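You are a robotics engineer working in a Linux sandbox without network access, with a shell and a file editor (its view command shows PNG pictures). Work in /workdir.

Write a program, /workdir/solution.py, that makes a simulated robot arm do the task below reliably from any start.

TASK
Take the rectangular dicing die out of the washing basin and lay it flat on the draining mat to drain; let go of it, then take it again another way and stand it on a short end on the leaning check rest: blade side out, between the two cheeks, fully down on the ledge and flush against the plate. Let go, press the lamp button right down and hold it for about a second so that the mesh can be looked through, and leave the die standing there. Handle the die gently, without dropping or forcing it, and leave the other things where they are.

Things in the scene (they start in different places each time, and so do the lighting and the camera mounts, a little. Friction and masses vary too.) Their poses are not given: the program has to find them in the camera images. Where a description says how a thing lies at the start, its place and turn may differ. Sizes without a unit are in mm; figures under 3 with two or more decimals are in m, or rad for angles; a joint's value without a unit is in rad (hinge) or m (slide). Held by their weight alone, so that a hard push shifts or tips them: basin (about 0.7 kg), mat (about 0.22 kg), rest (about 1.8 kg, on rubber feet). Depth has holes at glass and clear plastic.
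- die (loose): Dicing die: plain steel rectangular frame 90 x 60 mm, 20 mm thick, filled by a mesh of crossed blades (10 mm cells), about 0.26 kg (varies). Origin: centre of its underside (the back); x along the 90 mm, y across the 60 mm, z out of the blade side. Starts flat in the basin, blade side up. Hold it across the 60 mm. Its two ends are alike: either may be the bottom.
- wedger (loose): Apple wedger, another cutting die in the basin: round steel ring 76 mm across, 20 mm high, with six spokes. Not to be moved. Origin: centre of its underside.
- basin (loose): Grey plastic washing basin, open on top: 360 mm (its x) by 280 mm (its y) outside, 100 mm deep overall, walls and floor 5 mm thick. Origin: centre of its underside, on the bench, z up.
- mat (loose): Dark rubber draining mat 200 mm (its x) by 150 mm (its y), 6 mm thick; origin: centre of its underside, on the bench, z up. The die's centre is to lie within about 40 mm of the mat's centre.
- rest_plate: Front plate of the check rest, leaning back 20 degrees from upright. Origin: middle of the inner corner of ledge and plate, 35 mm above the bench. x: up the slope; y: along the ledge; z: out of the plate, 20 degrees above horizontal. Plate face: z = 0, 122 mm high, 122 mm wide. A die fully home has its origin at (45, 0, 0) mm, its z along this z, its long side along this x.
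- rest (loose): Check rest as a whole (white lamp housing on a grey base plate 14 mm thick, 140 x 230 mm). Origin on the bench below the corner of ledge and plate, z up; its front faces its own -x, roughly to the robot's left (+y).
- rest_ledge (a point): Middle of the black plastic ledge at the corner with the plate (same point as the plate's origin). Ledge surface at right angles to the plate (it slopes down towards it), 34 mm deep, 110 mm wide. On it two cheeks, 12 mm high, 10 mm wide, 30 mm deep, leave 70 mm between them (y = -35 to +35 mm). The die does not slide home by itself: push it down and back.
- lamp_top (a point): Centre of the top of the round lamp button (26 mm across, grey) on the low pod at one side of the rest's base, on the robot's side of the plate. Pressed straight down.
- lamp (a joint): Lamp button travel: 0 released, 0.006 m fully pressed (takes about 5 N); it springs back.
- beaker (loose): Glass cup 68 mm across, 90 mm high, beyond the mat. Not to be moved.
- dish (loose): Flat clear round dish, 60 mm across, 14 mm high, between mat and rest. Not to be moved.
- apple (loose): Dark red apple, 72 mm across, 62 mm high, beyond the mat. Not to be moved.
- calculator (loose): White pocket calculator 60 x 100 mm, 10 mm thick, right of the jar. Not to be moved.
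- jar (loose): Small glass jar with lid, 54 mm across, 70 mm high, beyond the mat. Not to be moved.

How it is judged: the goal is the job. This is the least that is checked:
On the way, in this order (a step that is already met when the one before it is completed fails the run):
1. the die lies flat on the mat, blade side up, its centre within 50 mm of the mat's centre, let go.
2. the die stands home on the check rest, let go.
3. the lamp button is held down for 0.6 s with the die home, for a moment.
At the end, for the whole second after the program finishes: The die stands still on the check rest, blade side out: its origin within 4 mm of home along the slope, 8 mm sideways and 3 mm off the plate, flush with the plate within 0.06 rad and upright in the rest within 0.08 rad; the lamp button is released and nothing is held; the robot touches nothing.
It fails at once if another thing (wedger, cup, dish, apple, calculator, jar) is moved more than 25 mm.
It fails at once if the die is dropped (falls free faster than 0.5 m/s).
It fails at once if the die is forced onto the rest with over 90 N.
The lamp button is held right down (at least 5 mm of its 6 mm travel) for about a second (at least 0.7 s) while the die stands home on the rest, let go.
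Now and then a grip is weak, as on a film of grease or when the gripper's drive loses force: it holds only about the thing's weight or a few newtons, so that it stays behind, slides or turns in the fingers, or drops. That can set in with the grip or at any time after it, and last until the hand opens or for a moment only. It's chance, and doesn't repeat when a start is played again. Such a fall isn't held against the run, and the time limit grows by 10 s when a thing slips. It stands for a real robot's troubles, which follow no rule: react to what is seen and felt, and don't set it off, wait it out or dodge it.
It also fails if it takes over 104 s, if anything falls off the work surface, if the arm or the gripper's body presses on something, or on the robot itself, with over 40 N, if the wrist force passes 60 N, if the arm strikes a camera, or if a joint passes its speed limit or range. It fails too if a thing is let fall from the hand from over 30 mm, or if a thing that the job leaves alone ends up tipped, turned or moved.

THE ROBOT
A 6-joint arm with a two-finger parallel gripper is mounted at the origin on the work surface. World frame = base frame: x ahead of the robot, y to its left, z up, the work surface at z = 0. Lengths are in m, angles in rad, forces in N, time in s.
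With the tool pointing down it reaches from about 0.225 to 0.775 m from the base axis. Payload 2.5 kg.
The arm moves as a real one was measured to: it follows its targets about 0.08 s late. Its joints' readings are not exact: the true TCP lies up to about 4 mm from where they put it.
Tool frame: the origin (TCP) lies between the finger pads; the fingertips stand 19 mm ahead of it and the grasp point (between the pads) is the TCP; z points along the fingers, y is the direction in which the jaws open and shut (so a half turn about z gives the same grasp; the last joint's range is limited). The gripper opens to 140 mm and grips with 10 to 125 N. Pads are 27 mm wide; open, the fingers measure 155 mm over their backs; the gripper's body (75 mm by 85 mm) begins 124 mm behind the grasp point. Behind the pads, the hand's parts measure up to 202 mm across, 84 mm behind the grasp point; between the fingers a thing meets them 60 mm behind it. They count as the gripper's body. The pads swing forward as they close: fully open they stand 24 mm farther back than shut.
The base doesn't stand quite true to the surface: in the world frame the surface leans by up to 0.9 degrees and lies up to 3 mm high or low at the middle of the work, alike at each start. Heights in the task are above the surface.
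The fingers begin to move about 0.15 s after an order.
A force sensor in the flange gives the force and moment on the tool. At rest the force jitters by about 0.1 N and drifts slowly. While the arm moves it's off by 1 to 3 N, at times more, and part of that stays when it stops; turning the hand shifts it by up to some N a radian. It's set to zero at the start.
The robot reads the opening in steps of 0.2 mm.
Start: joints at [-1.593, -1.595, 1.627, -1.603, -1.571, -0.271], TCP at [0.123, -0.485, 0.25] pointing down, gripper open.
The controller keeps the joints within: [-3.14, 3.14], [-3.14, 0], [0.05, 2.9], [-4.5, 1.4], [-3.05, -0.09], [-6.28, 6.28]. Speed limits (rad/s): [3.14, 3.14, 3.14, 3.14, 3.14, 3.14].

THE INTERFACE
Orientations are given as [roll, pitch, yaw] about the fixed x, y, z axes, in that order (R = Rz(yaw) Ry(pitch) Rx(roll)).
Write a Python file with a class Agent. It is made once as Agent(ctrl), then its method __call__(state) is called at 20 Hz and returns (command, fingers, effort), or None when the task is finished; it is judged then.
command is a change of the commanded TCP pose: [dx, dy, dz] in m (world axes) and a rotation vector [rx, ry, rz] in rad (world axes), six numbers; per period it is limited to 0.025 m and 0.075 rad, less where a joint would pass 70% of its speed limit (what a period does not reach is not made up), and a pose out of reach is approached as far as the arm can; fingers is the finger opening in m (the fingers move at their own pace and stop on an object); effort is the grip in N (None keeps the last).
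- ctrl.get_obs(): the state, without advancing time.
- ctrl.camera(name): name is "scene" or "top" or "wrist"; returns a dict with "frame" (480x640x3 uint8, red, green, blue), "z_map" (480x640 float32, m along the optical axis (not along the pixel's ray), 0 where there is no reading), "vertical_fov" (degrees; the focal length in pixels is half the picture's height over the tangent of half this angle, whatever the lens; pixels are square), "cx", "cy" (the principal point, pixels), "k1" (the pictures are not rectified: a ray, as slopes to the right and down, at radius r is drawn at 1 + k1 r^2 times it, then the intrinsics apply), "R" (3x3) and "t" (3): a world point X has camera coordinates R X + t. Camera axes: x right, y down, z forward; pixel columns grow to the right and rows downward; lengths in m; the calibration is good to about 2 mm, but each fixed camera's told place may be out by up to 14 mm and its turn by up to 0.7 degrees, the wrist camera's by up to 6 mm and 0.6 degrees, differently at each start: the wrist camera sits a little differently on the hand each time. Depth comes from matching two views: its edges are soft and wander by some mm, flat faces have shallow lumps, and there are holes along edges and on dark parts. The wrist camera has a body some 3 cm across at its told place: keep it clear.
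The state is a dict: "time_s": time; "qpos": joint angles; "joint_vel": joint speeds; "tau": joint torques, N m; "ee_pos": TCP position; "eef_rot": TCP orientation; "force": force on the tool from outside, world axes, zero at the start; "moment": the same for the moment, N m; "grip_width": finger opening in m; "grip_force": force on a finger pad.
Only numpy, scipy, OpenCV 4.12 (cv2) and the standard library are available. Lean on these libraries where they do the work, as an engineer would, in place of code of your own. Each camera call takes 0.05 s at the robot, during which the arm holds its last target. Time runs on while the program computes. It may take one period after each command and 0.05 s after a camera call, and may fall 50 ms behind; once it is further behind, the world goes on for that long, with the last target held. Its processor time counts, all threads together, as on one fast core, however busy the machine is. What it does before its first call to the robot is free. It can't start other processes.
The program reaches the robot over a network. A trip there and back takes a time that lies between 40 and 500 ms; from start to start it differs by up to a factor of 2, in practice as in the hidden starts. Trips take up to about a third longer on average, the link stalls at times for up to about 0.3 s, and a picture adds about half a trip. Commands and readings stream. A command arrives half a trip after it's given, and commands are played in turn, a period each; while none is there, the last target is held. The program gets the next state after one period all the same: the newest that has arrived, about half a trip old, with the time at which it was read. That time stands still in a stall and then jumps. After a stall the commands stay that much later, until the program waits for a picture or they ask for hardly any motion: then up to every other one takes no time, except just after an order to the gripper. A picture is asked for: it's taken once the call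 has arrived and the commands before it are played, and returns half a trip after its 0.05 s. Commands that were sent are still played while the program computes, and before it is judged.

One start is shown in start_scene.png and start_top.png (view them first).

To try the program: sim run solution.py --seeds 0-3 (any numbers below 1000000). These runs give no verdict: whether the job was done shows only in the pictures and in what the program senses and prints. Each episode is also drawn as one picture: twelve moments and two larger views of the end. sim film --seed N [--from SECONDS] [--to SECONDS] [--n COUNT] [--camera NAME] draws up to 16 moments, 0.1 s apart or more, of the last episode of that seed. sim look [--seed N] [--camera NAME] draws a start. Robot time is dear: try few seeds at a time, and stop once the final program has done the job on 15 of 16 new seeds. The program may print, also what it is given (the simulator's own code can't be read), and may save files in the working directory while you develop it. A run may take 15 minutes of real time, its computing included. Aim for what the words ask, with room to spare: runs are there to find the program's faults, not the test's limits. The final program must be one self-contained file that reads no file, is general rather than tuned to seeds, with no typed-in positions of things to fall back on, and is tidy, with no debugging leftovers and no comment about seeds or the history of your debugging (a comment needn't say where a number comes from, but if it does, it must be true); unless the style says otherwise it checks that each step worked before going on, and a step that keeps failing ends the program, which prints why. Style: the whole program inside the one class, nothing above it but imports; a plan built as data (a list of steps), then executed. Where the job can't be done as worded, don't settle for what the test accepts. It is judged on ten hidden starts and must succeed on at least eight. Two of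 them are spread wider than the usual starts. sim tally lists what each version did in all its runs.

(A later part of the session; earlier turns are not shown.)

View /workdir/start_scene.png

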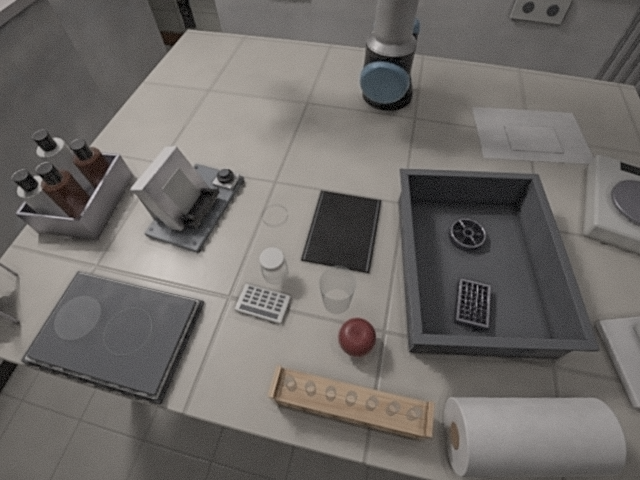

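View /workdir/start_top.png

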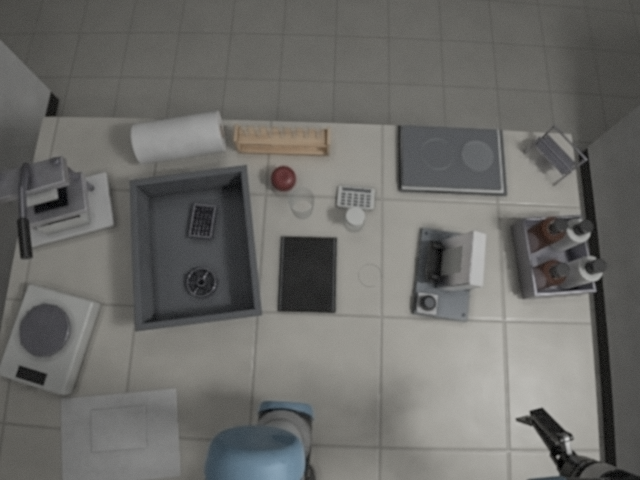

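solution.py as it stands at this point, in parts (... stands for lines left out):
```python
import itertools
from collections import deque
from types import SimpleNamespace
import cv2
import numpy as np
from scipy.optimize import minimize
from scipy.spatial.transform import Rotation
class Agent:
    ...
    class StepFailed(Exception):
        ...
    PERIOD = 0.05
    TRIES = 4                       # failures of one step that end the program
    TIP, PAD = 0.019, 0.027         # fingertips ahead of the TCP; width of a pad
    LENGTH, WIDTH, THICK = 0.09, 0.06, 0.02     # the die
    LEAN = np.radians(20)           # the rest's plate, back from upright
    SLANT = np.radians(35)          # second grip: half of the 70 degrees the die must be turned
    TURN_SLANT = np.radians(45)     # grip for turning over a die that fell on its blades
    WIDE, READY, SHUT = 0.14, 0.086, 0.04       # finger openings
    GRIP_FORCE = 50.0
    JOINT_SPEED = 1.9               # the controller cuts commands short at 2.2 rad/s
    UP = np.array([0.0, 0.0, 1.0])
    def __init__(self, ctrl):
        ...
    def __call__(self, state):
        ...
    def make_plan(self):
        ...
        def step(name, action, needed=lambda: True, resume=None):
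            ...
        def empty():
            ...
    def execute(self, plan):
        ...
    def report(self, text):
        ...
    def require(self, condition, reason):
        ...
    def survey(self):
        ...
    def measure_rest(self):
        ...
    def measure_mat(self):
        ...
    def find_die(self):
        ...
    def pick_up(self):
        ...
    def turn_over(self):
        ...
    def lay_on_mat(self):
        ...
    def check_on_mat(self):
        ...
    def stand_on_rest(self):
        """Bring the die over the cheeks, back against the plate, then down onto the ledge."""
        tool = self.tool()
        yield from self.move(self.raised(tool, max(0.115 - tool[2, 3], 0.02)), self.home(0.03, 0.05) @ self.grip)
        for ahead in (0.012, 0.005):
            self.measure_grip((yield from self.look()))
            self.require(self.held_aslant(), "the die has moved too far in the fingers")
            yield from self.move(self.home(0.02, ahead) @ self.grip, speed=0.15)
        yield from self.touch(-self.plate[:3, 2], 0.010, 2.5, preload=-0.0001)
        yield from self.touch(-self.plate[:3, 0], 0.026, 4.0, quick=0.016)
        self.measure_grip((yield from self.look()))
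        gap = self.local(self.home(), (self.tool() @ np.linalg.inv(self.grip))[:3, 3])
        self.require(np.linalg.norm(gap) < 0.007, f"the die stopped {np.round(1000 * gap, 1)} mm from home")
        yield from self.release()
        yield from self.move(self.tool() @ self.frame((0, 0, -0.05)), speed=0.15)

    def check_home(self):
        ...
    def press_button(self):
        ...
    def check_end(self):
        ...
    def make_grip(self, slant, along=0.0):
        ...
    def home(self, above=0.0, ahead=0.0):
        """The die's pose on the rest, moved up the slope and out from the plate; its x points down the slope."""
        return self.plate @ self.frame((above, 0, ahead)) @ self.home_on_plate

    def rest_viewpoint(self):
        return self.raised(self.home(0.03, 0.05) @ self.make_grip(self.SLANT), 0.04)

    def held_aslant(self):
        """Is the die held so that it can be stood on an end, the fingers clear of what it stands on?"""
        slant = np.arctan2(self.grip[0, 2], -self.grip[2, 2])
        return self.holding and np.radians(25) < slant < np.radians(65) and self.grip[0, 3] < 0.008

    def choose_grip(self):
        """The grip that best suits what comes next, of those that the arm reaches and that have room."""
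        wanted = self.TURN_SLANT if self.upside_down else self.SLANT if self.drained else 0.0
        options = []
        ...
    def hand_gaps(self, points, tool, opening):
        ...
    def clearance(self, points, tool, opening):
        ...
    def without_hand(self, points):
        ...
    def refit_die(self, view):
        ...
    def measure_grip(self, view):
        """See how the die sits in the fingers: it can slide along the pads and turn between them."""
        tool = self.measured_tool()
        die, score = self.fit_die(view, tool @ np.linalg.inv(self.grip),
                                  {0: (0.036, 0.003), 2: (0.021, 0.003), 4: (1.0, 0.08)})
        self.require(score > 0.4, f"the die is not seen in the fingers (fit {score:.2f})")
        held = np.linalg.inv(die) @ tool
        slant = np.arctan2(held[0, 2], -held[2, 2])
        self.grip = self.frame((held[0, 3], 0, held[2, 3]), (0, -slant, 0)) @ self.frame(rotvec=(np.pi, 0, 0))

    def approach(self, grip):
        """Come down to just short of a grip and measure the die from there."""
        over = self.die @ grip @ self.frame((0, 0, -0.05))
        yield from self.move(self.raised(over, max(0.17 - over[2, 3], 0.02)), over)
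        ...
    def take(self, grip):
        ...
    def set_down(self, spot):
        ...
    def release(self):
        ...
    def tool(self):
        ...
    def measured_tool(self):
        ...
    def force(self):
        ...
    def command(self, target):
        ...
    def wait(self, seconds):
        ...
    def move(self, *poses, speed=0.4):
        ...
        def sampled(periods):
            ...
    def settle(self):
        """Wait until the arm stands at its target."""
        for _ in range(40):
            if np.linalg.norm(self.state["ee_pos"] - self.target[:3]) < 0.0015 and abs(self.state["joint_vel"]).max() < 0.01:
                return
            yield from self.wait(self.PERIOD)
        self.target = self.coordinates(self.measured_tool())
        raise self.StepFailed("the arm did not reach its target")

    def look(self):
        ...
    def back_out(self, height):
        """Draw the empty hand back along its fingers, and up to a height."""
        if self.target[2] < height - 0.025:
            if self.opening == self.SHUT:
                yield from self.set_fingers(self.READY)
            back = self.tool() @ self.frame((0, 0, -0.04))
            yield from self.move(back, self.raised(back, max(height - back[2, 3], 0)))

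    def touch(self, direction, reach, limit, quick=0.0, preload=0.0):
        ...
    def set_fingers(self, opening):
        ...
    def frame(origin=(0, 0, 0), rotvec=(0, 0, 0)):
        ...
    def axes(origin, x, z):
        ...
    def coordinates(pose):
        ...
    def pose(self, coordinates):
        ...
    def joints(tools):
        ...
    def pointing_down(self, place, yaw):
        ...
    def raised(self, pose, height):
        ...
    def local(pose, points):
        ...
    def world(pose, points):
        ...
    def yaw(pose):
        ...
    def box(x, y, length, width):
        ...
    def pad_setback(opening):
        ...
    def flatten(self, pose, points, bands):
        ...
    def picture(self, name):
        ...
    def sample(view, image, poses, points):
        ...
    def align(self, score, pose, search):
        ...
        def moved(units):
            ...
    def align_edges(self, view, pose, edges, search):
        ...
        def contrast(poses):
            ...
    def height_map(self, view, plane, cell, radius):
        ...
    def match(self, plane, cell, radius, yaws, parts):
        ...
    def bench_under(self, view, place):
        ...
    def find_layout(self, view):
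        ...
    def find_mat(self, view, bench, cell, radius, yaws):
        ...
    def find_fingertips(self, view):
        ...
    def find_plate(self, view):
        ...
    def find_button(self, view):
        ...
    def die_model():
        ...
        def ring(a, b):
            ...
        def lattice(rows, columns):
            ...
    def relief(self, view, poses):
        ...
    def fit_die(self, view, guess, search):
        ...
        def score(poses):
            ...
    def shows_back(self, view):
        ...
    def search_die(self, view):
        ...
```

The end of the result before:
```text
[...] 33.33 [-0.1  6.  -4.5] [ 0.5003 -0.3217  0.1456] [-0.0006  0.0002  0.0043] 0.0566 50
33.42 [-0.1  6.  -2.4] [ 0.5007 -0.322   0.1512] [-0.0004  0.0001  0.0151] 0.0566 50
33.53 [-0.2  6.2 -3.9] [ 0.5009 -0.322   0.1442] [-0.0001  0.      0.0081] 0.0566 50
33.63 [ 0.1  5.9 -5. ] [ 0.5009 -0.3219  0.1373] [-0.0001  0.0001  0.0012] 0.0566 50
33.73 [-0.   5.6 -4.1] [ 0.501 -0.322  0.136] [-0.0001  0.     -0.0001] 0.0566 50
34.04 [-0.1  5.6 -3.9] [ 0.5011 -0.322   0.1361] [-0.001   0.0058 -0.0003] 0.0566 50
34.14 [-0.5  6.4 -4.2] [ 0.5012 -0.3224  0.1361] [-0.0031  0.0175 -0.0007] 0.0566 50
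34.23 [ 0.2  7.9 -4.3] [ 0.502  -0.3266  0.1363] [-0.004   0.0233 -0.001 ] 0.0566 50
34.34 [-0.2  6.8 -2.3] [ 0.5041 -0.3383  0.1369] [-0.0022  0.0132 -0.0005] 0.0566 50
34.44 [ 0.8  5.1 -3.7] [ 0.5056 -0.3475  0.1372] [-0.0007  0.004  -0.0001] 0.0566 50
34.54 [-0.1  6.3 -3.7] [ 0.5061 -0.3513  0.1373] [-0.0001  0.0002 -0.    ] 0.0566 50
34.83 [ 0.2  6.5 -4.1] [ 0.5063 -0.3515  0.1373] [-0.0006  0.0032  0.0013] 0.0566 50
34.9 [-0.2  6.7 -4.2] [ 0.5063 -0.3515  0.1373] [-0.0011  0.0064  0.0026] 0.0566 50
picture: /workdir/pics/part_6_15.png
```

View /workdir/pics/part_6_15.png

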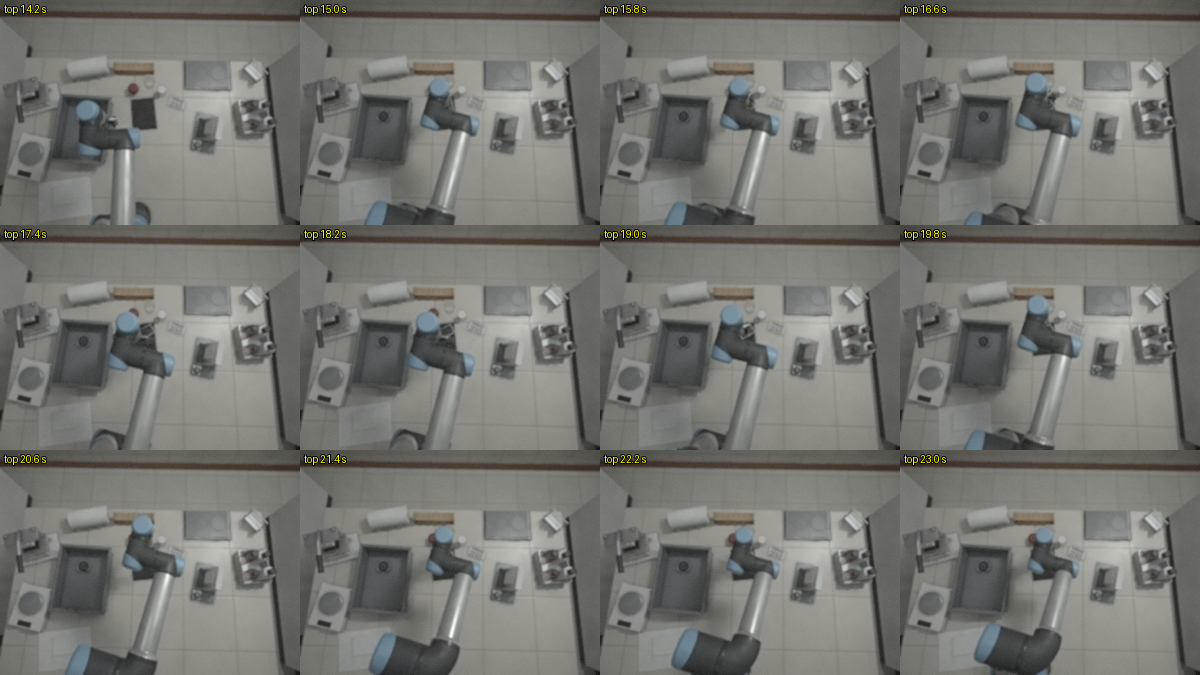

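```bash
cd /workdir; python3 - <<'E'
s=open('solution.py').read()
def rep(a,b):
    global s
    assert s.count(a)==1,(a,s.count(a)); s=s.replace(a,b)
rep("for ahead in (0.012, 0.005):","for _ in range(2):                                  # from well clear of the rest, then from close by")
rep("self.home(0.02, ahead) @ self.grip","self.home(0.02, 0.010) @ self.grip")
rep("0.010, 2.5, preload=-0.0001)","0.016, 2.5, quick=0.006, preload=-0.0001)")
rep('''        for _ in range(40):
            if np.linalg.norm(self.state["ee_pos"] - self.target[:3]) < 0.0015 and abs(self.state["joint_vel"]).max() < 0.01:
                return
''','''        for tick in range(50):
            slack = 0.0015 if tick < 25 else 0.005          # a contact holds the arm a little off
            if np.linalg.norm(self.state["ee_pos"] - self.target[:3]) < slack and abs(self.state["joint_vel"]).max() < 0.01:
                return
''')
rep('''        self.grip = self.frame((held[0, 3], 0, held[2, 3]), (0, -slant, 0)) @ self.frame(rotvec=(np.pi, 0, 0))
''','''        grip = self.frame((held[0, 3], 0, held[2, 3]), (0, -slant, 0)) @ self.frame(rotvec=(np.pi, 0, 0))
        slid, turned = np.linalg.norm(grip[:3, 3] - self.grip[:3, 3]), abs(slant - self.slant())
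        if slid > 0.003 or turned > 0.05:
            self.report(f"the die has moved {1000 * slid:.0f} mm and {turned:.2f} rad in the fingers")
        self.grip = grip
''')
rep('''    def held_aslant(self):
        """Is the die held so that it can be stood on an end, the fingers clear of what it stands on?"""
        slant = np.arctan2(self.grip[0, 2], -self.grip[2, 2])
        return self.holding and np.radians(25) < slant < np.radians(65)''','''    def slant(self):
        return np.arctan2(self.grip[0, 2], -self.grip[2, 2])

    def held_aslant(self):
        """Is the die held so that it can be stood on an end, the fingers clear of what it stands on?"""
        return self.holding and np.radians(25) < self.slant() < np.radians(65)''')
open('solution.py','w').write(s)
E
sed -n 1,420p solution.py; awk 'length>125' solution.py | wc -l
```

```text
import itertools
from collections import deque
from types import SimpleNamespace

import cv2
import numpy as np
from scipy.optimize import minimize
from scipy.spatial.transform import Rotation


class Agent:
    """Drains the dicing die on the mat, stands it on the check rest and presses the lamp button.

    Poses are 4x4 matrices. The die's pose is that of the middle of its visible face, z out of it.
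    A grip is the tool's pose in the die's frame. Steps and motions are generators that yield
    one command per period; a step that does not work raises StepFailed.
    """

    class StepFailed(Exception):
        """A step's check did not hold; the text says why."""

    PERIOD = 0.05
    TRIES = 4                       # failures of one step that end the program
    TIP, PAD = 0.019, 0.027         # fingertips ahead of the TCP; width of a pad
    LENGTH, WIDTH, THICK = 0.09, 0.06, 0.02     # the die
    LEAN = np.radians(20)           # the rest's plate, back from upright
    SLANT = np.radians(35)          # second grip: half of the 70 degrees the die must be turned
    TURN_SLANT = np.radians(45)     # grip for turning over a die that fell on its blades
    WIDE, READY, SHUT = 0.14, 0.086, 0.04       # finger openings
    GRIP_FORCE = 50.0
    JOINT_SPEED = 1.9               # the controller cuts commands short at 2.2 rad/s
    UP = np.array([0.0, 0.0, 1.0])

    def __init__(self, ctrl):
        self.ctrl = ctrl
        self.rays = {}
        self.mount_fix = np.eye(4)
        self.history = deque(maxlen=8)
        self.state = self.target = None
        self.opening = self.WIDE
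        self.holding = self.drained = self.upside_down = self.mishap = False
        self.basin = self.mat = self.plate = self.button = self.die = self.grip = self.last_place = None
        self.surroundings = None
        self.die_points = self.die_model()
        self.half_turn = self.frame(rotvec=(0, 0, np.pi))
        self.plate_on_rest = self.frame((0, 0, 0.035), (0, self.LEAN - np.pi / 2, 0))
        self.home_on_plate = self.frame((self.LENGTH / 2, 0, self.THICK)) @ self.half_turn
        self.program = self.execute(self.make_plan())

    def __call__(self, state):
        self.state = state
        self.history.append(state)
        if self.target is None:
            self.target = self.coordinates(self.measured_tool())
        command = next(self.program, None)
        return None if command is None else (command, self.opening, self.GRIP_FORCE)

    # ------------------------------------------------------------------ the plan

    def make_plan(self):
        """The steps in order: what to do, when it is needed, and where to resume if it fails."""
        def step(name, action, needed=lambda: True, resume=None):
            return dict(name=name, action=action, needed=needed, resume=resume or name)

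        def empty():
            return not self.holding

        again = "find the die"
        return [
            step("survey the bench", self.survey),
            step("measure the rest", self.measure_rest),
            step("measure the mat", self.measure_mat),
            step("find the die", self.find_die, empty),
            step("pick up the die", self.pick_up, empty, again),
            step("turn the die over", self.turn_over, lambda: self.upside_down and self.held_aslant(), again),
            step("lay the die on the mat", self.lay_on_mat,
                 lambda: self.upside_down or not (self.drained and self.held_aslant()), again),
            step("check the die on the mat", self.check_on_mat, empty, again),
            step("take the die aslant", lambda: self.take(self.make_grip(self.SLANT)), empty, again),
            step("stand the die on the rest", self.stand_on_rest, resume=again),
            step("check the die on the rest", self.check_home, resume=again),
            step("press the lamp button", self.press_button),
            step("check the die again", self.check_end, resume=again),
        ]

    def execute(self, plan):
        names = [step["name"] for step in plan]
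        failures = dict.fromkeys(names, 0)
        index = 0
        while index < len(plan):
            step = plan[index]
            index += 1
            if not step["needed"]():
                continue
            try:
                yield from step["action"]()
                self.report(f"{step['name']}: done")
            except self.StepFailed as reason:
                self.mishap = True
                failures[step["name"]] += 1
                self.report(f"{step['name']}: failed, {reason}")
                if failures[step["name"]] >= self.TRIES:
                    self.report(f"giving up: '{step['name']}' failed {self.TRIES} times")
                    return
                index = names.index(step["resume"])

    def report(self, text):
        print(f"{self.state['time_s']:5.1f} s  {text}")

    def require(self, condition, reason):
        if not condition:
            raise self.StepFailed(reason)

    # ------------------------------------------------------------------ the steps

    def survey(self):
        """Find basin, mat and rest roughly, and correct the wrist camera's place by the fingertips."""
        yield from self.wait(self.PERIOD)
        layout = self.find_layout(self.picture("top"))
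        for name, (_, score) in layout.items():
            self.require(score > 0.7, f"no {name} in the top picture (match {score:.2f})")
        self.basin, self.mat = layout["basin"][0], layout["mat"][0]
        self.plate = layout["rest"][0] @ self.plate_on_rest
        self.last_place = self.basin[:3, 3]
        view = self.picture("wrist")
        seen, score = self.find_fingertips(view)
        self.require(score > 0.2, f"fingertips not seen (contrast {score:.2f})")
        self.mount_fix = np.linalg.inv(view.camera) @ self.tool() @ np.linalg.inv(seen) @ view.camera

    def measure_rest(self):
        """Look at the rest with the hand turned as it will be for standing the die."""
        viewpoint = self.rest_viewpoint()
        yield from self.move(self.raised(viewpoint, 0.07), viewpoint)
        view = yield from self.look()
        plate, score = self.find_plate(view)
        self.require(score > 0.15, f"plate and ledge not recognised (contrast {score:.2f})")
        self.plate = plate
        self.button = self.find_button(view)

    def measure_mat(self):
        """Look at the mat; its frame gets the heading that the die is to have on it."""
        heading = np.arctan2(self.mat[1, 3], self.mat[0, 3]) + 0.8     # the slanted hand clears basin and base
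        yield from self.move(self.pointing_down((*self.mat[:2, 3], 0.17), heading))
        view = yield from self.look()
        bench = self.bench_under(view, self.mat[:3, 3])
        mat, score = self.find_mat(view, bench, 0.004, 0.2, self.yaw(self.mat) + np.radians(np.arange(-9, 10, 3)))
        self.require(score > 0.7, f"mat not recognised (match {score:.2f})")
        self.mat = self.axes(mat[:3, 3], (np.cos(heading), np.sin(heading), 0), mat[:3, 2]) @ self.frame((0, 0, 0.006))

    def find_die(self):
        """Look for the die where it was last, then at the rest, on the mat and in the basin."""
        yield from self.back_out(0.19)
        self.opening = self.WIDE
        viewpoints = [self.pointing_down((*place[:2], 0.2), yaw) @ self.frame((-0.04, 0, 0)) for place, yaw in (
            (self.last_place, self.yaw(self.basin)), (self.mat[:3, 3], self.yaw(self.mat)),
            (self.basin[:3, 3], self.yaw(self.basin) + 0.8))]
        at_rest = np.linalg.norm(self.last_place - self.home()[:3, 3]) < 0.1
        viewpoints.insert(0 if at_rest else 1, self.rest_viewpoint())
        for viewpoint in viewpoints:
            yield from self.move(viewpoint)
            view = yield from self.look()
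            die, score = self.search_die(view)
            if score > 0.5:
                self.die, self.surroundings = die, self.without_hand(view.points)
                return
        raise self.StepFailed("the die's mesh is nowhere to be seen")

    def pick_up(self):
        """Take the die from where it lies; a closer look shows which face is up, and may change the grip."""
        for _ in range(2):
            assumed = self.upside_down
            grip = self.choose_grip()
            view = yield from self.approach(grip)
            self.upside_down = self.shows_back(view)
            if self.upside_down == assumed:
                break
        yield from self.take(grip)

    def turn_over(self):
        """Stand the die on an end on the mat, and take it again from its blade side."""
        on_end = self.mat @ self.frame(rotvec=(0, 0, -1.5)) @ self.frame((0.02, 0, self.LENGTH / 2), (0, np.pi / 2, 0))
        yield from self.set_down(on_end)
        self.die = self.die @ self.frame((0, 0, -self.THICK), (np.pi, 0, 0))
        self.upside_down = False
        yield from self.back_out(0.18)
        grip = self.make_grip(self.TURN_SLANT, -0.012)
        yield from self.approach(grip)
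        yield from self.take(grip)

    def lay_on_mat(self):
        yield from self.set_down(self.mat @ self.frame((0, 0, self.THICK)))

    def check_on_mat(self):
        """Look at the die from where the second grip starts."""
        over = self.die @ self.make_grip(self.SLANT) @ self.frame((0, 0, -0.05))
        yield from self.move(self.raised(self.tool(), 0.04), over)
        view = yield from self.look()
        self.refit_die(view)
        lying = np.linalg.inv(self.mat) @ self.die
        self.require(np.linalg.norm(lying[:2, 3]) < 0.03 and abs(lying[2, 3] - self.THICK) < 0.008
                     and lying[2, 2] > np.cos(0.08), "the die is not flat in the middle of the mat")
        self.upside_down = self.shows_back(view)
        self.require(not self.upside_down, "the die lies blade side down")
        self.drained = True

    def stand_on_rest(self):
        """Bring the die over the cheeks, back against the plate, then down onto the ledge."""
        tool = self.tool()
        yield from self.move(self.raised(tool, max(0.115 - tool[2, 3], 0.02)), self.home(0.03, 0.05) @ self.grip)
        for _ in range(2):                                  # from well clear of the rest, then from close by
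            self.measure_grip((yield from self.look()))
            self.require(self.held_aslant(), "the die has moved too far in the fingers")
            yield from self.move(self.home(0.02, 0.010) @ self.grip, speed=0.15)
        yield from self.touch(-self.plate[:3, 2], 0.016, 2.5, quick=0.006, preload=-0.0001)
        yield from self.touch(-self.plate[:3, 0], 0.026, 4.0, quick=0.016)
        self.measure_grip((yield from self.look()))
        gap = self.local(self.home(), (self.tool() @ np.linalg.inv(self.grip))[:3, 3])
        self.require(np.linalg.norm(gap) < 0.007, f"the die stopped {np.round(1000 * gap, 1)} mm from home")
        yield from self.release()
        yield from self.move(self.tool() @ self.frame((0, 0, -0.05)), speed=0.15)

    def check_home(self):
        view = yield from self.look()
        self.refit_die(view)
        self.upside_down = self.shows_back(view)
        self.require(not self.upside_down, "the die stands blade side in")
        near = self.local(self.plate, view.points)
        beside = self.box(near[:, 0] - 0.065, near[:, 1], 0.1, 0.11) & ~self.box(near[:, 0] - 0.045, near[:, 1], 0.104, 0.086)
        self.plate = self.flatten(self.plate, view.points[beside], (0.005, 0.002))
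        error = np.linalg.inv(self.home()) @ self.die
        shift = error[:3, 3] + (0, 0, 0.0014)               # soft depth shows the narrow frame this much too low
        turn = Rotation.from_matrix(error[:3, :3]).as_rotvec()
        text = f"{np.round(1000 * shift, 1)} mm and {np.round(turn, 3)} rad from home"
        self.require(np.all(abs(shift) < (0.003, 0.006, 0.002)) and np.all(abs(turn) < 0.04), f"the die is {text}")
        self.report(f"the die is {text}")

    def press_button(self):
        """Press with the shut fingertips as far as the hard stop and hold there."""
        on_button = self.pointing_down(self.button + self.TIP * self.UP, self.yaw(self.home()))
        yield from self.back_out(0.15)
        self.opening = 0.0
        yield from self.move(self.raised(on_button, 0.09), self.raised(on_button, 0.005))
        yield from self.settle()
        free = self.force()
        bottomed = yield from self.touch(-self.UP, 0.017, 7.5, quick=0.006, preload=0.0003)
        yield from self.wait(1.0)
        depth, push = on_button[2, 3] - self.state["ee_pos"][2], (self.force() - free)[2]
        yield from self.move(self.raised(on_button, 0.09))
        text = f"{1000 * depth:.1f} mm down with {push:.1f} N"
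        self.require(bottomed and depth > 0.003 and push > 4.0, f"the button was only {text}")
        self.report(f"the button was held {text}")

    def check_end(self):
        self.opening = self.READY
        yield from self.move(self.home() @ self.make_grip(self.SLANT) @ self.frame((0, 0, -0.055)))
        yield from self.check_home()

    # ------------------------------------------------------------------ handling the die

    def make_grip(self, slant, along=0.0):
        """Grip across the die's width, the hand leaning over its -x end, the pads 3.5 mm short of its back."""
        lowest = (self.TIP - self.pad_setback(self.WIDTH)) * np.cos(slant) + self.PAD / 2 * np.sin(abs(slant))
        origin = (along - 0.006 * np.sin(slant), 0, lowest - self.THICK + 0.0035)
        return self.frame(origin, (0, -slant, 0)) @ self.frame(rotvec=(np.pi, 0, 0))

    def home(self, above=0.0, ahead=0.0):
        """The die's pose on the rest, moved up the slope and out from the plate; its x points down the slope."""
        return self.plate @ self.frame((above, 0, ahead)) @ self.home_on_plate

    def rest_viewpoint(self):
        return self.raised(self.home(0.03, 0.05) @ self.make_grip(self.SLANT), 0.04)

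    def slant(self):
        return np.arctan2(self.grip[0, 2], -self.grip[2, 2])

    def held_aslant(self):
        """Is the die held so that it can be stood on an end, the fingers clear of what it stands on?"""
        return self.holding and np.radians(25) < self.slant() < np.radians(65) and self.grip[0, 3] < 0.008

    def choose_grip(self):
        """The grip that best suits what comes next, of those that the arm reaches and that have room."""
        wanted = self.TURN_SLANT if self.upside_down else self.SLANT if self.drained else 0.0
        options = []
        for die, slant, along, opening in itertools.product(
                (self.die, self.die @ self.half_turn), np.radians((0, 20, 35, 45)), (0, -0.015, 0.015), (self.READY, 0.074)):
            grip = self.make_grip(slant, along)
            tool = die @ grip
            elbow = self.joints(np.array([tool, self.raised(tool, 0.16)]))[:, 2]
            if tool[2, 2] < -np.cos(0.9) and np.all((0.3 < elbow) & (elbow < 2.75)):
                cost = abs(slant - wanted) + 0.05 * abs(self.yaw(tool) - 0.7) + 3 * abs(along) + 5 * (self.READY - opening)
                options.append((cost, die, grip, opening))
        options.sort(key=lambda option: option[0])
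        x, y, z = self.local(self.die, self.surroundings).T
        others = self.surroundings[(np.hypot(x, y) < 0.3) & ~(self.box(x, y, 0.102, 0.072) & (abs(z) < 0.03))
                                   & ~(self.box(x, y, 0.16, 0.13) & (z < 0.008 - self.THICK))]
        best, most = None, -0.004
        for _, die, grip, opening in options:
            room = self.clearance(others, die @ grip, opening)
            if room > most:
                best, most = (die, grip, opening), room
            if room > 0.005:
                break
        self.require(best is not None, "no room for the hand around the die")
        self.die, grip, self.opening = best
        return grip

    def hand_gaps(self, points, tool, opening):
        """Each point's distance from the hand's outline (pads, links, body), negative inside it."""
        x, y, z = self.local(tool, points).T
        half = opening / 2
        across = np.interp(-z, (0.035, 0.045, 0.084, 0.124), (half + 0.008, half + 0.033, 0.063 + 0.28 * opening, 0.063))
        through = np.interp(-z, (0.035, 0.06, 0.11, 0.124), (0.014, 0.02, 0.02, 0.045))
        return np.max([abs(y) - across, abs(x) - through, z - self.TIP], axis=0)

    def clearance(self, points, tool, opening):
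        """Least gap between the hand and the points; a few stray ones do not count."""
        return np.partition(np.r_[self.hand_gaps(points, tool, opening), np.ones(6)], 5)[5]

    def without_hand(self, points):
        return points[(self.hand_gaps(points, self.tool(), self.opening) > 0.02) & (points[:, 2] < 0.17)]

    def refit_die(self, view):
        die, score = self.fit_die(view, self.die, {0: (0.012, 0.002), 1: (0.008, 0.002), 2: (0.009, 0.003),
                                                   4: (0.07, 0.07), 5: (0.07, 0.07)})
        self.require(score > 0.4, f"the die is not where it should be (fit {score:.2f})")
        if die[:3, 2] @ self.mat[:3, 2] > np.cos(0.05):     # lying flat: the bench gives its tilt best
            die = self.axes(die[:3, 3], die[:3, 0], self.mat[:3, 2])
        self.die, self.last_place = die, die[:3, 3]

    def measure_grip(self, view):
        """See how the die sits in the fingers: it can slide along the pads and turn between them."""
        tool = self.measured_tool()
        die, score = self.fit_die(view, tool @ np.linalg.inv(self.grip),
                                  {0: (0.036, 0.003), 2: (0.021, 0.003), 4: (1.0, 0.08)})
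        self.require(score > 0.4, f"the die is not seen in the fingers (fit {score:.2f})")
        held = np.linalg.inv(die) @ tool
        slant = np.arctan2(held[0, 2], -held[2, 2])
        grip = self.frame((held[0, 3], 0, held[2, 3]), (0, -slant, 0)) @ self.frame(rotvec=(np.pi, 0, 0))
        slid, turned = np.linalg.norm(grip[:3, 3] - self.grip[:3, 3]), abs(slant - self.slant())
        if slid > 0.003 or turned > 0.05:
            self.report(f"the die has moved {1000 * slid:.0f} mm and {turned:.2f} rad in the fingers")
        self.grip = grip

    def approach(self, grip):
        """Come down to just short of a grip and measure the die from there."""
        over = self.die @ grip @ self.frame((0, 0, -0.05))
        yield from self.move(self.raised(over, max(0.17 - over[2, 3], 0.02)), over)
        view = yield from self.look()
        self.refit_die(view)
        return view

    def take(self, grip):
        yield from self.move(self.die @ grip, speed=0.12)
        yield from self.settle()
        yield from self.set_fingers(self.SHUT)
        width = self.state["grip_width"]
        if abs(width - self.WIDTH) > 0.006:
            yield from self.set_fingers(self.READY)
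            raise self.StepFailed(f"the fingers closed to {1000 * width:.0f} mm")
        self.grip, self.holding = grip, True

    def set_down(self, spot):
        """Carry the die to a spot on the mat, lower it until it is felt to rest, and let go."""
        tool, goal = self.tool(), spot @ self.grip
        height = 0.13                                       # clears the basin's rim
        yield from self.move(self.raised(tool, max(goal[2, 3] + height - tool[2, 3], 0.03)),
                             self.raised(goal, height), self.raised(goal, 0.03))
        self.measure_grip((yield from self.look()))
        yield from self.move(self.raised(spot @ self.grip, 0.018), speed=0.1)
        touched = yield from self.touch(-self.UP, 0.028, 3.0, quick=0.013)
        self.require(touched, "the die did not meet the mat")
        yield from self.release()

    def release(self):
        self.holding = False
        self.die = self.tool() @ np.linalg.inv(self.grip)
        self.last_place = self.die[:3, 3]
        yield from self.set_fingers(self.READY)

    # ------------------------------------------------------------------ motion

    def tool(self):
        """The commanded pose of the tool."""
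        return self.pose(self.target)

    def measured_tool(self):
        return self.pose(np.r_[self.state["ee_pos"], self.state["eef_rot"]])

    def force(self):
        return np.mean([state["force"] for state in self.history][-4:], axis=0)

    def command(self, target):
        """One period's command."""
        turn = Rotation.from_euler("xyz", target[3:]) * Rotation.from_euler("xyz", self.target[3:]).inv()
        shift, self.target = target[:3] - self.target[:3], target
        yield np.r_[shift, turn.as_rotvec()]
        if self.holding and self.state["grip_width"] < self.WIDTH - 0.01:
            self.holding, self.last_place = False, self.history[-3]["ee_pos"]
            raise self.StepFailed("the die slipped out of the fingers")

    def wait(self, seconds):
        for _ in range(round(seconds / self.PERIOD)):
            yield from self.command(self.target)

    def move(self, *poses, speed=0.4):
        """Move smoothly by way of the poses, rounding the corners; back off from a collision."""
        start = last = self.target
        legs, begin, before = [], 0.0, 0.0
        for pose in poses:
            goal = self.coordinates(pose)
            short_way = (goal[5] - last[5] + np.pi) % (2 * np.pi) - np.pi
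            if abs(short_way) < 1:                          # long turns unwind the last joint
                goal[5] = last[5] + short_way
            change, last = goal - last, goal
            length = np.linalg.norm(change[:3])
            duration = max(1.5 * length / speed, 1.2 * np.linalg.norm(change[3:]), 2 * np.sqrt(length), 0.15)
            begin += before - 0.3 * min(before, duration)
            before = duration
            legs.append((begin, duration, change))
        begins, durations, changes = map(np.array, zip(*legs))
5
```

```bash
cd /workdir; python3 - <<'E'
s=open('solution.py').read()
def rep(a,b):
    global s
    assert s.count(a)==1,(a,s.count(a)); s=s.replace(a,b)
rep("WIDE, READY, SHUT = 0.14, 0.086, 0.04       # finger openings","WIDE, READY, NARROW, SHUT = 0.14, 0.086, 0.074, 0.04    # finger openings")
rep('''                (self.die, self.die @ self.half_turn), np.radians((0, 20, 35, 45)), (0, -0.015, 0.015), (self.READY, 0.074)):''','''                (self.die, self.die @ self.half_turn), np.radians((0, 20, 35, 45)), (0, -0.015, 0.015),
                (self.READY, self.NARROW)):''')
rep('''            if self.opening == self.SHUT:
                yield from self.set_fingers(self.READY)''','''            if self.opening == self.SHUT:
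                yield from self.set_fingers(self.NARROW)''')
rep('''        beside = self.box(near[:, 0] - 0.065, near[:, 1], 0.1, 0.11) & ~self.box(near[:, 0] - 0.045, near[:, 1], 0.104, 0.086)''','''        beside = self.box(x - 0.065, y, 0.1, 0.11) & ~self.box(x - 0.045, y, 0.104, 0.086)''')
rep('''        near = self.local(self.plate, view.points)
        beside''','''        x, y, _ = self.local(self.plate, view.points).T
        beside''')
rep('''        others = self.surroundings[(np.hypot(x, y) < 0.3) & ~(self.box(x, y, 0.102, 0.072) & (abs(z) < 0.03))
                                   & ~(self.box(x, y, 0.16, 0.13) & (z < 0.008 - self.THICK))]
''','''        itself = self.box(x, y, 0.102, 0.072) & (abs(z) < 0.03)
        support = self.box(x, y, 0.16, 0.13) & (z < 0.008 - self.THICK)
        others = self.surroundings[(np.hypot(x, y) < 0.3) & ~itself & ~support]
''')
rep('''    def check_home(self):
''','''    def check_home(self):
        """Measure the die against the plate as both show in one picture."""
''')
open('solution.py','w').write(s)
E
awk 'length>122{print NR": "$0}' solution.py
cat > inj.txt <<'E'


import os, json
_B = Agent
class Agent(_B):
    def __init__(s, ctrl):
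        super().__init__(ctrl); s._n=0; s._was=False; s._inj=None; s._fired=False
        for i,c in enumerate(json.load(open('/workdir/inj.json'))):
            try: os.mkdir('/workdir/data/lock%d'%i); s._inj=c; break
            except FileExistsError: pass
        print('inject',s._inj)
    def check_home(s):
        if s._inj[0]==0 and not s._fired:
            s._fired=True; raise s.StepFailed('pretend')
        yield from super().check_home()
    def __call__(s, st):
        r=super().__call__(st)
        if s.holding and not s._was: s._n+=1; s._k=0
        s._was=s.holding
        if r is not None and s._n==s._inj[0] and s.holding:
            s._k+=1
            if s._inj[1]*20<=s._k<s._inj[1]*20+s._inj[2]: r=(r[0],.063,r[2])
        return r
E
echo '[[0],[2,0,12],[2,2.5,8],[1,1.05,6]]' > inj.json; rm -rf data/lock*; cat solution.py dbg.txt inj.txt > dev.py; time sim run dev.py --seeds 18-21
```

```text
292:                 cost = abs(slant - wanted) + 0.05 * abs(self.yaw(tool) - 0.7) + 3 * abs(along) + 5 * (self.READY - opening)
434:                     np.linalg.norm(steps[:, :3], axis=1).max() / 0.023, np.linalg.norm(steps[:, 3:], axis=1).max() / 0.066, 1)
447:             if np.linalg.norm(self.state["ee_pos"] - self.target[:3]) < slack and abs(self.state["joint_vel"]).max() < 0.01:
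493:             stopped = opening < widths[-1] and tick > 10 and np.ptp(widths) < 0.0005 and (self.state["grip_force"] > 5 or tick > 25)
747:         points = points[self.box(points[:, 0] + 0.025, points[:, 1] + 0.105, 0.06, 0.06) & (abs(points[:, 2] - 0.045) < 0.02)]
769:         frame, blades, cells, around = np.split(seen - expected, np.cumsum([len(p) for p in self.die_points[:-1]]), axis=1)
792:         seen, expected = self.sample(view, view.depth, self.die[None], np.array([(x, y + dy, 0) for x, y, dy in spots]) / 1000)
812:             fit = self.fit_die(view, face @ self.frame((0, 0, 0.001)), {0: (0.021, 0.003), 1: (0.021, 0.003), 5: (1.6, 0.1)})
seed 18: ran (68.98 s, 0.34 s of it while the program computed)
  peaks (forces smoothed over 0.04 s; joint_speed as a share of its limit): {'wrist_N': 18.29, 'joint_speed': 0.58}
  printed:
    inject [0]
       plate score 0.54 button [ -24.8 -104.6   45.2]
       grip slant 0 x 0.0 open 0.086 die [0.391 0.25  0.015] yaw -0.15 tilt 1
       touch True 19.0 peak 14.2 t 21.8
       touch True 10.3 peak 7.5 t 33.1
       touch True 21.0 peak 6.2 t 39.1
     40.5 s  check the die on the rest: failed, pretend
       grip slant 35 x -0.003 open 0.086 die [ 0.551 -0.374  0.085] yaw 1.24 tilt 71
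       touch True 10.4 peak 7.4 t 50.7
       touch True 20.7 peak 6.3 t 57.0
     58.8 s  the die is [ 0.7 -0.2  0.1] mm and [ 0.001  0.005 -0.002] rad from home
       touch True 10.9 peak 17.7 t 64.2
     65.8 s  the button was held 5.5 mm down with 7.3 N
     67.2 s  the die is [ 0.4 -0.3  0.2] mm and [ 0.004 -0.002  0.005] rad from home
    /workdir/data/r21945580.pkl min grip 49.734907303032635
seed 19: ran (51.18 s, 0.35 s of it while the program computed)
  peaks (forces smoothed over 0.04 s; joint_speed as a share of its limit): {'wrist_N': 21.83, 'joint_speed': 0.58}
  printed:
    inject [2, 2.5, 8]
       plate score 0.28 button [ -24.4 -104.1   45.6]
       grip slant 0 x 0.0 open 0.086 die [0.385 0.264 0.014] yaw -0.06 tilt 1
       touch True 19.1 peak 9.9 t 21.5
     29.1 s  the die has moved 24 mm and 0.00 rad in the fingers
       grip moved [ 21.1   0.  -11.2] [0.  0.3 0. ] F 49
       touch True 10.6 peak 6.6 t 33.7
       touch True 20.5 peak 7.5 t 39.4
     41.3 s  the die is [ 0.6  0.4 -0.1] mm and [0.013 0.005 0.009] rad from home
       touch True 11.2 peak 19.6 t 46.6
     48.3 s  the button was held 5.9 mm down with 9.1 N
     49.4 s  the die is [0.6 0.3 0.1] mm and [ 0.009 -0.003  0.01 ] rad from home
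    /workdir/data/r21942645.pkl min grip 0.0
seed 20: ran (57.56 s, 0.57 s of it while the program computed)
  peaks (forces smoothed over 0.04 s; joint_speed as a share of its limit): {'wrist_N': 19.53, 'joint_speed': 0.59}
  printed:
    inject [2, 0, 12]
       plate score 0.34 button [ -23.5 -105.3   45.3]
       grip slant 0 x 0.0 open 0.086 die [0.478 0.235 0.014] yaw 0.58 tilt 1
       touch True 17.3 peak 15.8 t 20.7
     25.6 s  stand the die on the rest: failed, the die slipped out of the fingers
       grip slant 35 x -0.003 open 0.086 die [ 0.438 -0.041  0.015] yaw 0.68 tilt 1
       touch True 9.1 peak 10.1 t 39.8
       touch True 10.2 peak 2.9 t 42.8
     42.9 s  stand the die on the rest: failed, the die stopped [-9.8  0.   0.8] mm from home
       touch True 9.1 peak 11.1 t 48.2
       touch True 0.8 peak 3.5 t 49.1
     49.2 s  stand the die on the rest: failed, the die stopped [-19.1   0.    0.9] mm from home
       touch True 9.2 peak 10.4 t 54.7
       touch True 0.7 peak 4.1 t 55.6
     55.8 s  stand the die on the rest: failed, the die stopped [-19.2   0.    1.1] mm from home
     55.8 s  giving up: 'stand the die on the rest' failed 4 times
    /workdir/data/r21944099.pkl min grip 0.0
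seed 21: ran (19.63 s, 0.55 s of it while the program computed)
  peaks (forces smoothed over 0.04 s; joint_speed as a share of its limit): {'wrist_N': 8.95, 'joint_speed': 0.6}
  printed:
    inject [1, 1.05, 6]
       plate score 0.61 button [ -25.1 -105.8   45.9]
       grip slant 0 x 0.0 open 0.086 die [0.415 0.311 0.015] yaw -0.56 tilt 1
     14.1 s  lay the die on the mat: failed, the die slipped out of the fingers
     16.3 s  pick up the die: failed, no room for the hand around the die
     16.8 s  pick up the die: failed, no room for the hand around the die
     17.3 s  pick up the die: failed, no room for the hand around the die
     17.9 s  pick up the die: failed, no room for the hand around the die
     17.9 s  giving up: 'pick up the die' failed 4 times
    /workdir/data/r21937137.pkl min grip 0.0
seed 18 drawn, picture: /workdir/pics/film_32_18.png
seed 19 drawn, picture: /workdir/pics/film_32_19.png
seed 20 drawn, picture: /workdir/pics/film_32_20.png
seed 21 drawn, picture: /workdir/pics/film_32_21.png
4 run

real	2m11.944s
user	0m0.051s
sys	0m0.005s
```

```bash
cd /workdir; python3 - <<'E'
import pickle,numpy as np,cv2
log,p=pickle.load(open('data/r21944099.pkl','rb'))
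cv2.imwrite('pics/b.png',np.hstack([q[1]['frame'][...,::-1] for q in [p[-1]]]+[pickle.load(open('data/r21937137.pkl','rb'))[1][-1][1]['frame'][...,::-1]]))
for st,t,o,h in log:
    if 39<st['time_s']<43 or 47.6<st['time_s']<49.2: print(round(st['time_s'],2),st['force'].round(1),st['ee_pos'].round(4),((st['ee_pos']-t[:3])*1000).round(1))
E
```

View /workdir/pics/b.png

```text
39.02 [ 0.4 -8.7  0.3] [ 0.4433 -0.4256  0.1091] [ 0.   1.1 -0. ]
39.06 [ 0.5 -8.9  0.5] [ 0.4433 -0.4257  0.1091] [ 0.1  1.1 -0. ]
39.12 [ 0.4 -8.9  0.8] [ 0.4433 -0.4259  0.109 ] [ 0.   1.1 -0. ]
39.17 [ 0.2 -9.4  0.7] [ 0.4432 -0.426   0.109 ] [ 0.   1.1 -0. ]
39.23 [ 0.3 -9.1  0.9] [ 0.4432 -0.4262  0.1089] [ 0.   1.1 -0. ]
39.27 [ 0.1 -9.7  0.9] [ 0.4432 -0.4263  0.1089] [ 0.   1.1 -0. ]
39.3 [ 0.2 -9.5  1. ] [ 0.4432 -0.4264  0.1088] [ 0.   1.1 -0. ]
39.37 [ 0.4 -9.7  0.7] [ 0.4432 -0.4266  0.1087] [ 0.   1.1 -0. ]
39.41 [ 0.4 -9.3  0.7] [ 0.4432 -0.4268  0.1087] [ 0.1  1.1 -0. ]
39.47 [ 0.4 -7.8  1.5] [ 0.4432 -0.4269  0.1086] [ 0.1  1.1 -0. ]
39.52 [ 0.  -6.3  2.2] [ 0.4432 -0.427   0.1086] [-0.   0.3 -0.4]
39.58 [-0.6 -4.3  3.2] [ 0.4432 -0.4271  0.1085] [ 0.   0.2 -0.4]
39.62 [-1.2 -2.8  4.4] [ 0.4432 -0.4272  0.1085] [ 0.   0.1 -0.5]
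39.67 [-1.9 -1.1  5.3] [ 0.4432 -0.4273  0.1085] [ 0.   0.1 -0.5]
39.72 [-2.   0.6  6.3] [ 0.4432 -0.4274  0.1084] [ 0.1 -0.  -0.5]
39.77 [-1.3 -2.2  4.5] [ 0.4433 -0.4272  0.1085] [ 0.1  0.2 -0.4]
39.82 [-0.2 -5.6  2.2] [ 0.4433 -0.427   0.1086] [ 0.1  0.3 -0.4]
39.88 [-0.2 -6.3  2.1] [ 0.4433 -0.427   0.1086] [ 0.1  0.4 -0.4]
39.92 [-0.1 -5.9  2.1] [ 0.4433 -0.427   0.1086] [ 0.1  0.3 -0. ]
39.97 [-0.1 -6.1  2.1] [ 0.4433 -0.427   0.1086] [0.1 0.1 0.3]
40.02 [ 0.  -6.3  2.2] [ 0.4433 -0.427   0.1086] [0.  0.  0.6]
40.08 [ 0.3 -5.8  2.4] [ 0.4433 -0.427   0.1086] [ 0.  -0.1  1. ]
40.11 [-0.1 -6.1  2.3] [ 0.4433 -0.427   0.1086] [ 0.  -0.2  1.1]
40.17 [ 0.2 -5.8  2.9] [ 0.4433 -0.427   0.1085] [ 0.  -0.2  1.2]
40.23 [ 0.  -5.5  4.1] [ 0.4433 -0.4269  0.1083] [ 0.  -0.3  1.3]
40.27 [-0.1 -5.8  5. ] [ 0.4433 -0.4269  0.1081] [ 0.1 -0.3  1.4]
40.32 [-0.2 -5.5  6.2] [ 0.4434 -0.4269  0.108 ] [ 0.1 -0.4  1.5]
40.38 [-0.1 -5.2  5.9] [ 0.4434 -0.4268  0.1078] [ 0.1 -0.4  1.5]
40.42 [ 0.2 -5.8  6.2] [ 0.4434 -0.4267  0.1076] [ 0.1 -0.4  1.5]
40.48 [ 0.4 -5.5  6.2] [ 0.4434 -0.4267  0.1074] [ 0.1 -0.4  1.5]
40.52 [ 0.8 -5.9  6.2] [ 0.4435 -0.4266  0.1072] [ 0.2 -0.4  1.5]
40.56 [ 0.9 -5.6  6. ] [ 0.4435 -0.4265  0.107 ] [ 0.2 -0.4  1.5]
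40.62 [ 1.1 -6.1  6.1] [ 0.4435 -0.4264  0.1067] [ 0.2 -0.4  1.5]
40.67 [ 0.9 -6.1  5.7] [ 0.4435 -0.4263  0.1065] [ 0.2 -0.4  1.5]
40.72 [ 0.9 -5.9  6.1] [ 0.4435 -0.4263  0.1063] [ 0.2 -0.4  1.5]
40.76 [ 1.3 -5.8  6. ] [ 0.4435 -0.4262  0.1062] [ 0.2 -0.4  1.5]
40.82 [ 1.  -6.1  6.5] [ 0.4436 -0.4261  0.1059] [ 0.2 -0.4  1.6]
40.88 [ 0.9 -5.9  6. ] [ 0.4436 -0.426   0.1057] [ 0.2 -0.4  1.5]
40.92 [ 0.9 -6.1  6. ] [ 0.4436 -0.4259  0.1054] [ 0.2 -0.4  1.5]
40.96 [ 0.8 -6.1  6.4] [ 0.4436 -0.4259  0.1053] [ 0.2 -0.4  1.6]
41.02 [ 1.  -5.7  6.4] [ 0.4436 -0.4258  0.105 ] [ 0.2 -0.4  1.5]
41.07 [ 0.7 -5.8  6.5] [ 0.4436 -0.4258  0.1048] [ 0.2 -0.4  1.6]
41.11 [ 0.6 -6.   6.6] [ 0.4436 -0.4257  0.1046] [ 0.2 -0.4  1.6]
41.17 [ 0.9 -6.3  6.5] [ 0.4436 -0.4256  0.1044] [ 0.2 -0.4  1.6]
41.22 [ 0.9 -5.9  6.3] [ 0.4436 -0.4255  0.1041] [ 0.2 -0.4  1.5]
41.27 [ 0.6 -6.   6.6] [ 0.4437 -0.4254  0.1039] [ 0.2 -0.4  1.6]
41.31 [ 1.  -6.3  6.4] [ 0.4437 -0.4254  0.1037] [ 0.2 -0.4  1.6]
41.37 [ 1.2 -5.7  6.3] [ 0.4437 -0.4253  0.1035] [ 0.2 -0.4  1.5]
41.41 [ 1.1 -5.7  6.2] [ 0.4437 -0.4252  0.1033] [ 0.2 -0.4  1.5]
41.48 [ 1.3 -5.5  6. ] [ 0.4437 -0.4251  0.103 ] [ 0.2 -0.4  1.5]
41.51 [ 1.1 -5.5  6.3] [ 0.4437 -0.4251  0.1028] [ 0.2 -0.4  1.5]
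41.57 [ 1.2 -5.7  6.2] [ 0.4437 -0.425   0.1026] [ 0.2 -0.4  1.5]
41.61 [ 1.2 -5.6  6.3] [ 0.4437 -0.4249  0.1024] [ 0.2 -0.4  1.5]
41.67 [ 1.1 -5.7  6. ] [ 0.4437 -0.4248  0.1022] [ 0.2 -0.4  1.5]
41.73 [ 1.5 -5.6  6.1] [ 0.4438 -0.4247  0.102 ] [ 0.2 -0.4  1.5]
41.77 [ 1.3 -5.5  6. ] [ 0.4438 -0.4247  0.1017] [ 0.2 -0.4  1.5]
41.83 [ 1.2 -5.7  6.3] [ 0.4438 -0.4246  0.1015] [ 0.2 -0.4  1.5]
41.88 [ 1.3 -5.9  6.5] [ 0.4438 -0.4245  0.1013] [ 0.2 -0.4  1.6]
41.92 [ 1.5 -6.   6.3] [ 0.4438 -0.4244  0.1011] [ 0.2 -0.4  1.6]
41.97 [ 1.4 -5.9  6.4] [ 0.4438 -0.4244  0.1009] [ 0.2 -0.4  1.6]
42.01 [ 1.2 -6.   6.6] [ 0.4438 -0.4243  0.1008] [ 0.2 -0.4  1.6]
42.05 [ 1.2 -6.   6.1] [ 0.4438 -0.4243  0.1006] [ 0.2 -0.4  1.5]
42.12 [ 0.9 -5.9  6.2] [ 0.4438 -0.4241  0.1002] [ 0.2 -0.3  1.5]
42.17 [ 0.7 -6.1  5.9] [ 0.4438 -0.4241  0.1   ] [ 0.2 -0.3  1.5]
42.22 [ 0.9 -6.4  6.2] [ 0.4439 -0.424   0.0998] [ 0.2 -0.4  1.6]
42.23 [ 1.  -6.4  6.2] [ 0.4439 -0.424   0.0998] [ 0.2 -0.4  1.6]
42.23 [ 1.  -6.4  6.2] [ 0.4439 -0.424   0.0998] [ 0.2 -0.4  1.6]
42.38 [ 1.2 -6.   5.9] [ 0.4439 -0.4238  0.0992] [ 0.2 -0.3  1.3]
42.4 [ 1.3 -5.6  6.2] [ 0.4439 -0.4237  0.0991] [ 0.2 -0.4  1.5]
42.48 [ 1.2 -5.8  6.4] [ 0.4439 -0.4237  0.099 ] [ 0.2 -0.4  1.6]
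42.51 [ 1.  -6.   6.7] [ 0.4439 -0.4237  0.0989] [ 0.3  0.3 -0.4]
42.56 [ 1.3 -5.7  6.4] [ 0.4439 -0.4236  0.0987] [ 0.3  0.4 -0.6]
42.62 [ 1.4 -5.8  6.5] [ 0.4439 -0.4235  0.0985] [ 0.3  0.4 -0.8]
42.67 [ 1.1 -5.9  6.6] [ 0.4439 -0.4235  0.0983] [ 0.3  0.5 -1. ]
42.72 [ 1.3 -5.3  6.5] [ 0.4439 -0.4234  0.0981] [ 0.4  0.6 -1.2]
42.75 [ 1.4 -5.2  5.9] [ 0.4439 -0.4233  0.0979] [ 0.4  0.7 -1.4]
42.79 [ 2.  -5.7  3.1] [ 0.4438 -0.4234  0.0982] [ 0.2  0.6 -1.1]
42.88 [ 1.8 -6.4  0.8] [ 0.4437 -0.4235  0.0988] [ 0.1  0.5 -2. ]
47.62 [ 0.5 -9.2  1.8] [ 0.4432 -0.4262  0.1092] [ 0.   1.2 -0. ]
47.68 [ 0.7 -9.   2. ] [ 0.4432 -0.4264  0.1091] [ 0.   1.1 -0. ]
47.73 [ 0.8 -9.1  1.9] [ 0.4432 -0.4266  0.1091] [ 0.   1.1 -0. ]
47.77 [ 1.1 -9.   2.1] [ 0.4432 -0.4267  0.109 ] [ 0.1  1.2 -0. ]
47.83 [ 1.1 -8.4  2.1] [ 0.4431 -0.4269  0.1089] [ 0.1  1.2 -0. ]
47.88 [ 1.1 -7.8  2.1] [ 0.4431 -0.427   0.1089] [ 0.1  1.2 -0. ]
47.94 [ 0.6 -6.1  2.9] [ 0.4432 -0.4272  0.1088] [-0.   0.3 -0.4]
47.98 [ 0.5 -5.   3.7] [ 0.4432 -0.4272  0.1088] [ 0.   0.3 -0.4]
48.04 [-0.2 -2.4  5.3] [ 0.4432 -0.4273  0.1087] [ 0.   0.1 -0.4]
48.08 [-0.4 -1.3  6. ] [ 0.4432 -0.4274  0.1087] [ 0.   0.1 -0.5]
48.13 [-0.8  0.8  7.2] [ 0.4432 -0.4275  0.1087] [ 0.1 -0.  -0.5]
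48.17 [-0.8 -0.8  6. ] [ 0.4433 -0.4274  0.1087] [ 0.1  0.1 -0.5]
48.24 [ 0.5 -6.4  2.8] [ 0.4433 -0.4271  0.1088] [ 0.1  0.4 -0.3]
48.27 [ 0.6 -6.7  2.7] [ 0.4432 -0.4271  0.1088] [ 0.1  0.4 -0.3]
48.33 [ 0.7 -6.4  3.1] [ 0.4432 -0.4271  0.1088] [ 0.1  0.3 -0. ]
48.38 [ 0.6 -6.2  2.9] [ 0.4432 -0.4271  0.1088] [0.1 0.1 0.3]
48.44 [ 0.6 -6.2  3. ] [ 0.4432 -0.4271  0.1088] [0.  0.  0.6]
48.48 [ 0.6 -6.2  3. ] [ 0.4432 -0.4271  0.1088] [ 0.  -0.1  1. ]
48.53 [ 0.6 -6.5  3.1] [ 0.4432 -0.4271  0.1088] [ 0.  -0.2  1.2]
48.58 [ 0.3 -6.   4. ] [ 0.4432 -0.4271  0.1088] [ 0.  -0.2  1.2]
48.64 [-0.1 -6.3  4.6] [ 0.4433 -0.4271  0.1086] [ 0.  -0.2  1.3]
48.69 [ 0.  -6.1  6. ] [ 0.4433 -0.427   0.1084] [ 0.1 -0.3  1.4]
48.73 [-0.1 -5.9  6.4] [ 0.4433 -0.427   0.1083] [ 0.1 -0.3  1.5]
48.78 [-0.6 -5.4  7.4] [ 0.4434 -0.427   0.1081] [ 0.1 -0.4  1.5]
48.84 [-0.4 -5.5  7.8] [ 0.4434 -0.4269  0.108 ] [ 0.2  0.3 -0.4]
48.88 [-0.8 -5.7  8.1] [ 0.4434 -0.4269  0.1079] [ 0.2  0.3 -0.5]
48.94 [ 0.1 -6.   7.8] [ 0.4435 -0.4268  0.1076] [ 0.3  0.4 -0.8]
48.97 [-0.  -6.   7.7] [ 0.4435 -0.4267  0.1075] [ 0.3  0.5 -0.9]
49.03 [ 0.4 -6.1  7.4] [ 0.4435 -0.4267  0.1072] [ 0.3  0.6 -1.2]
49.08 [ 0.6 -6.9  3.9] [ 0.4434 -0.4267  0.1074] [ 0.2  0.5 -1. ]
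49.12 [ 0.8 -7.3  2.4] [ 0.4433 -0.4268  0.1078] [ 0.1  0.4 -0.5]
49.19 [ 1.4 -7.3  1.9] [ 0.4433 -0.4268  0.108 ] [ 0.1  0.4 -1.9]
```

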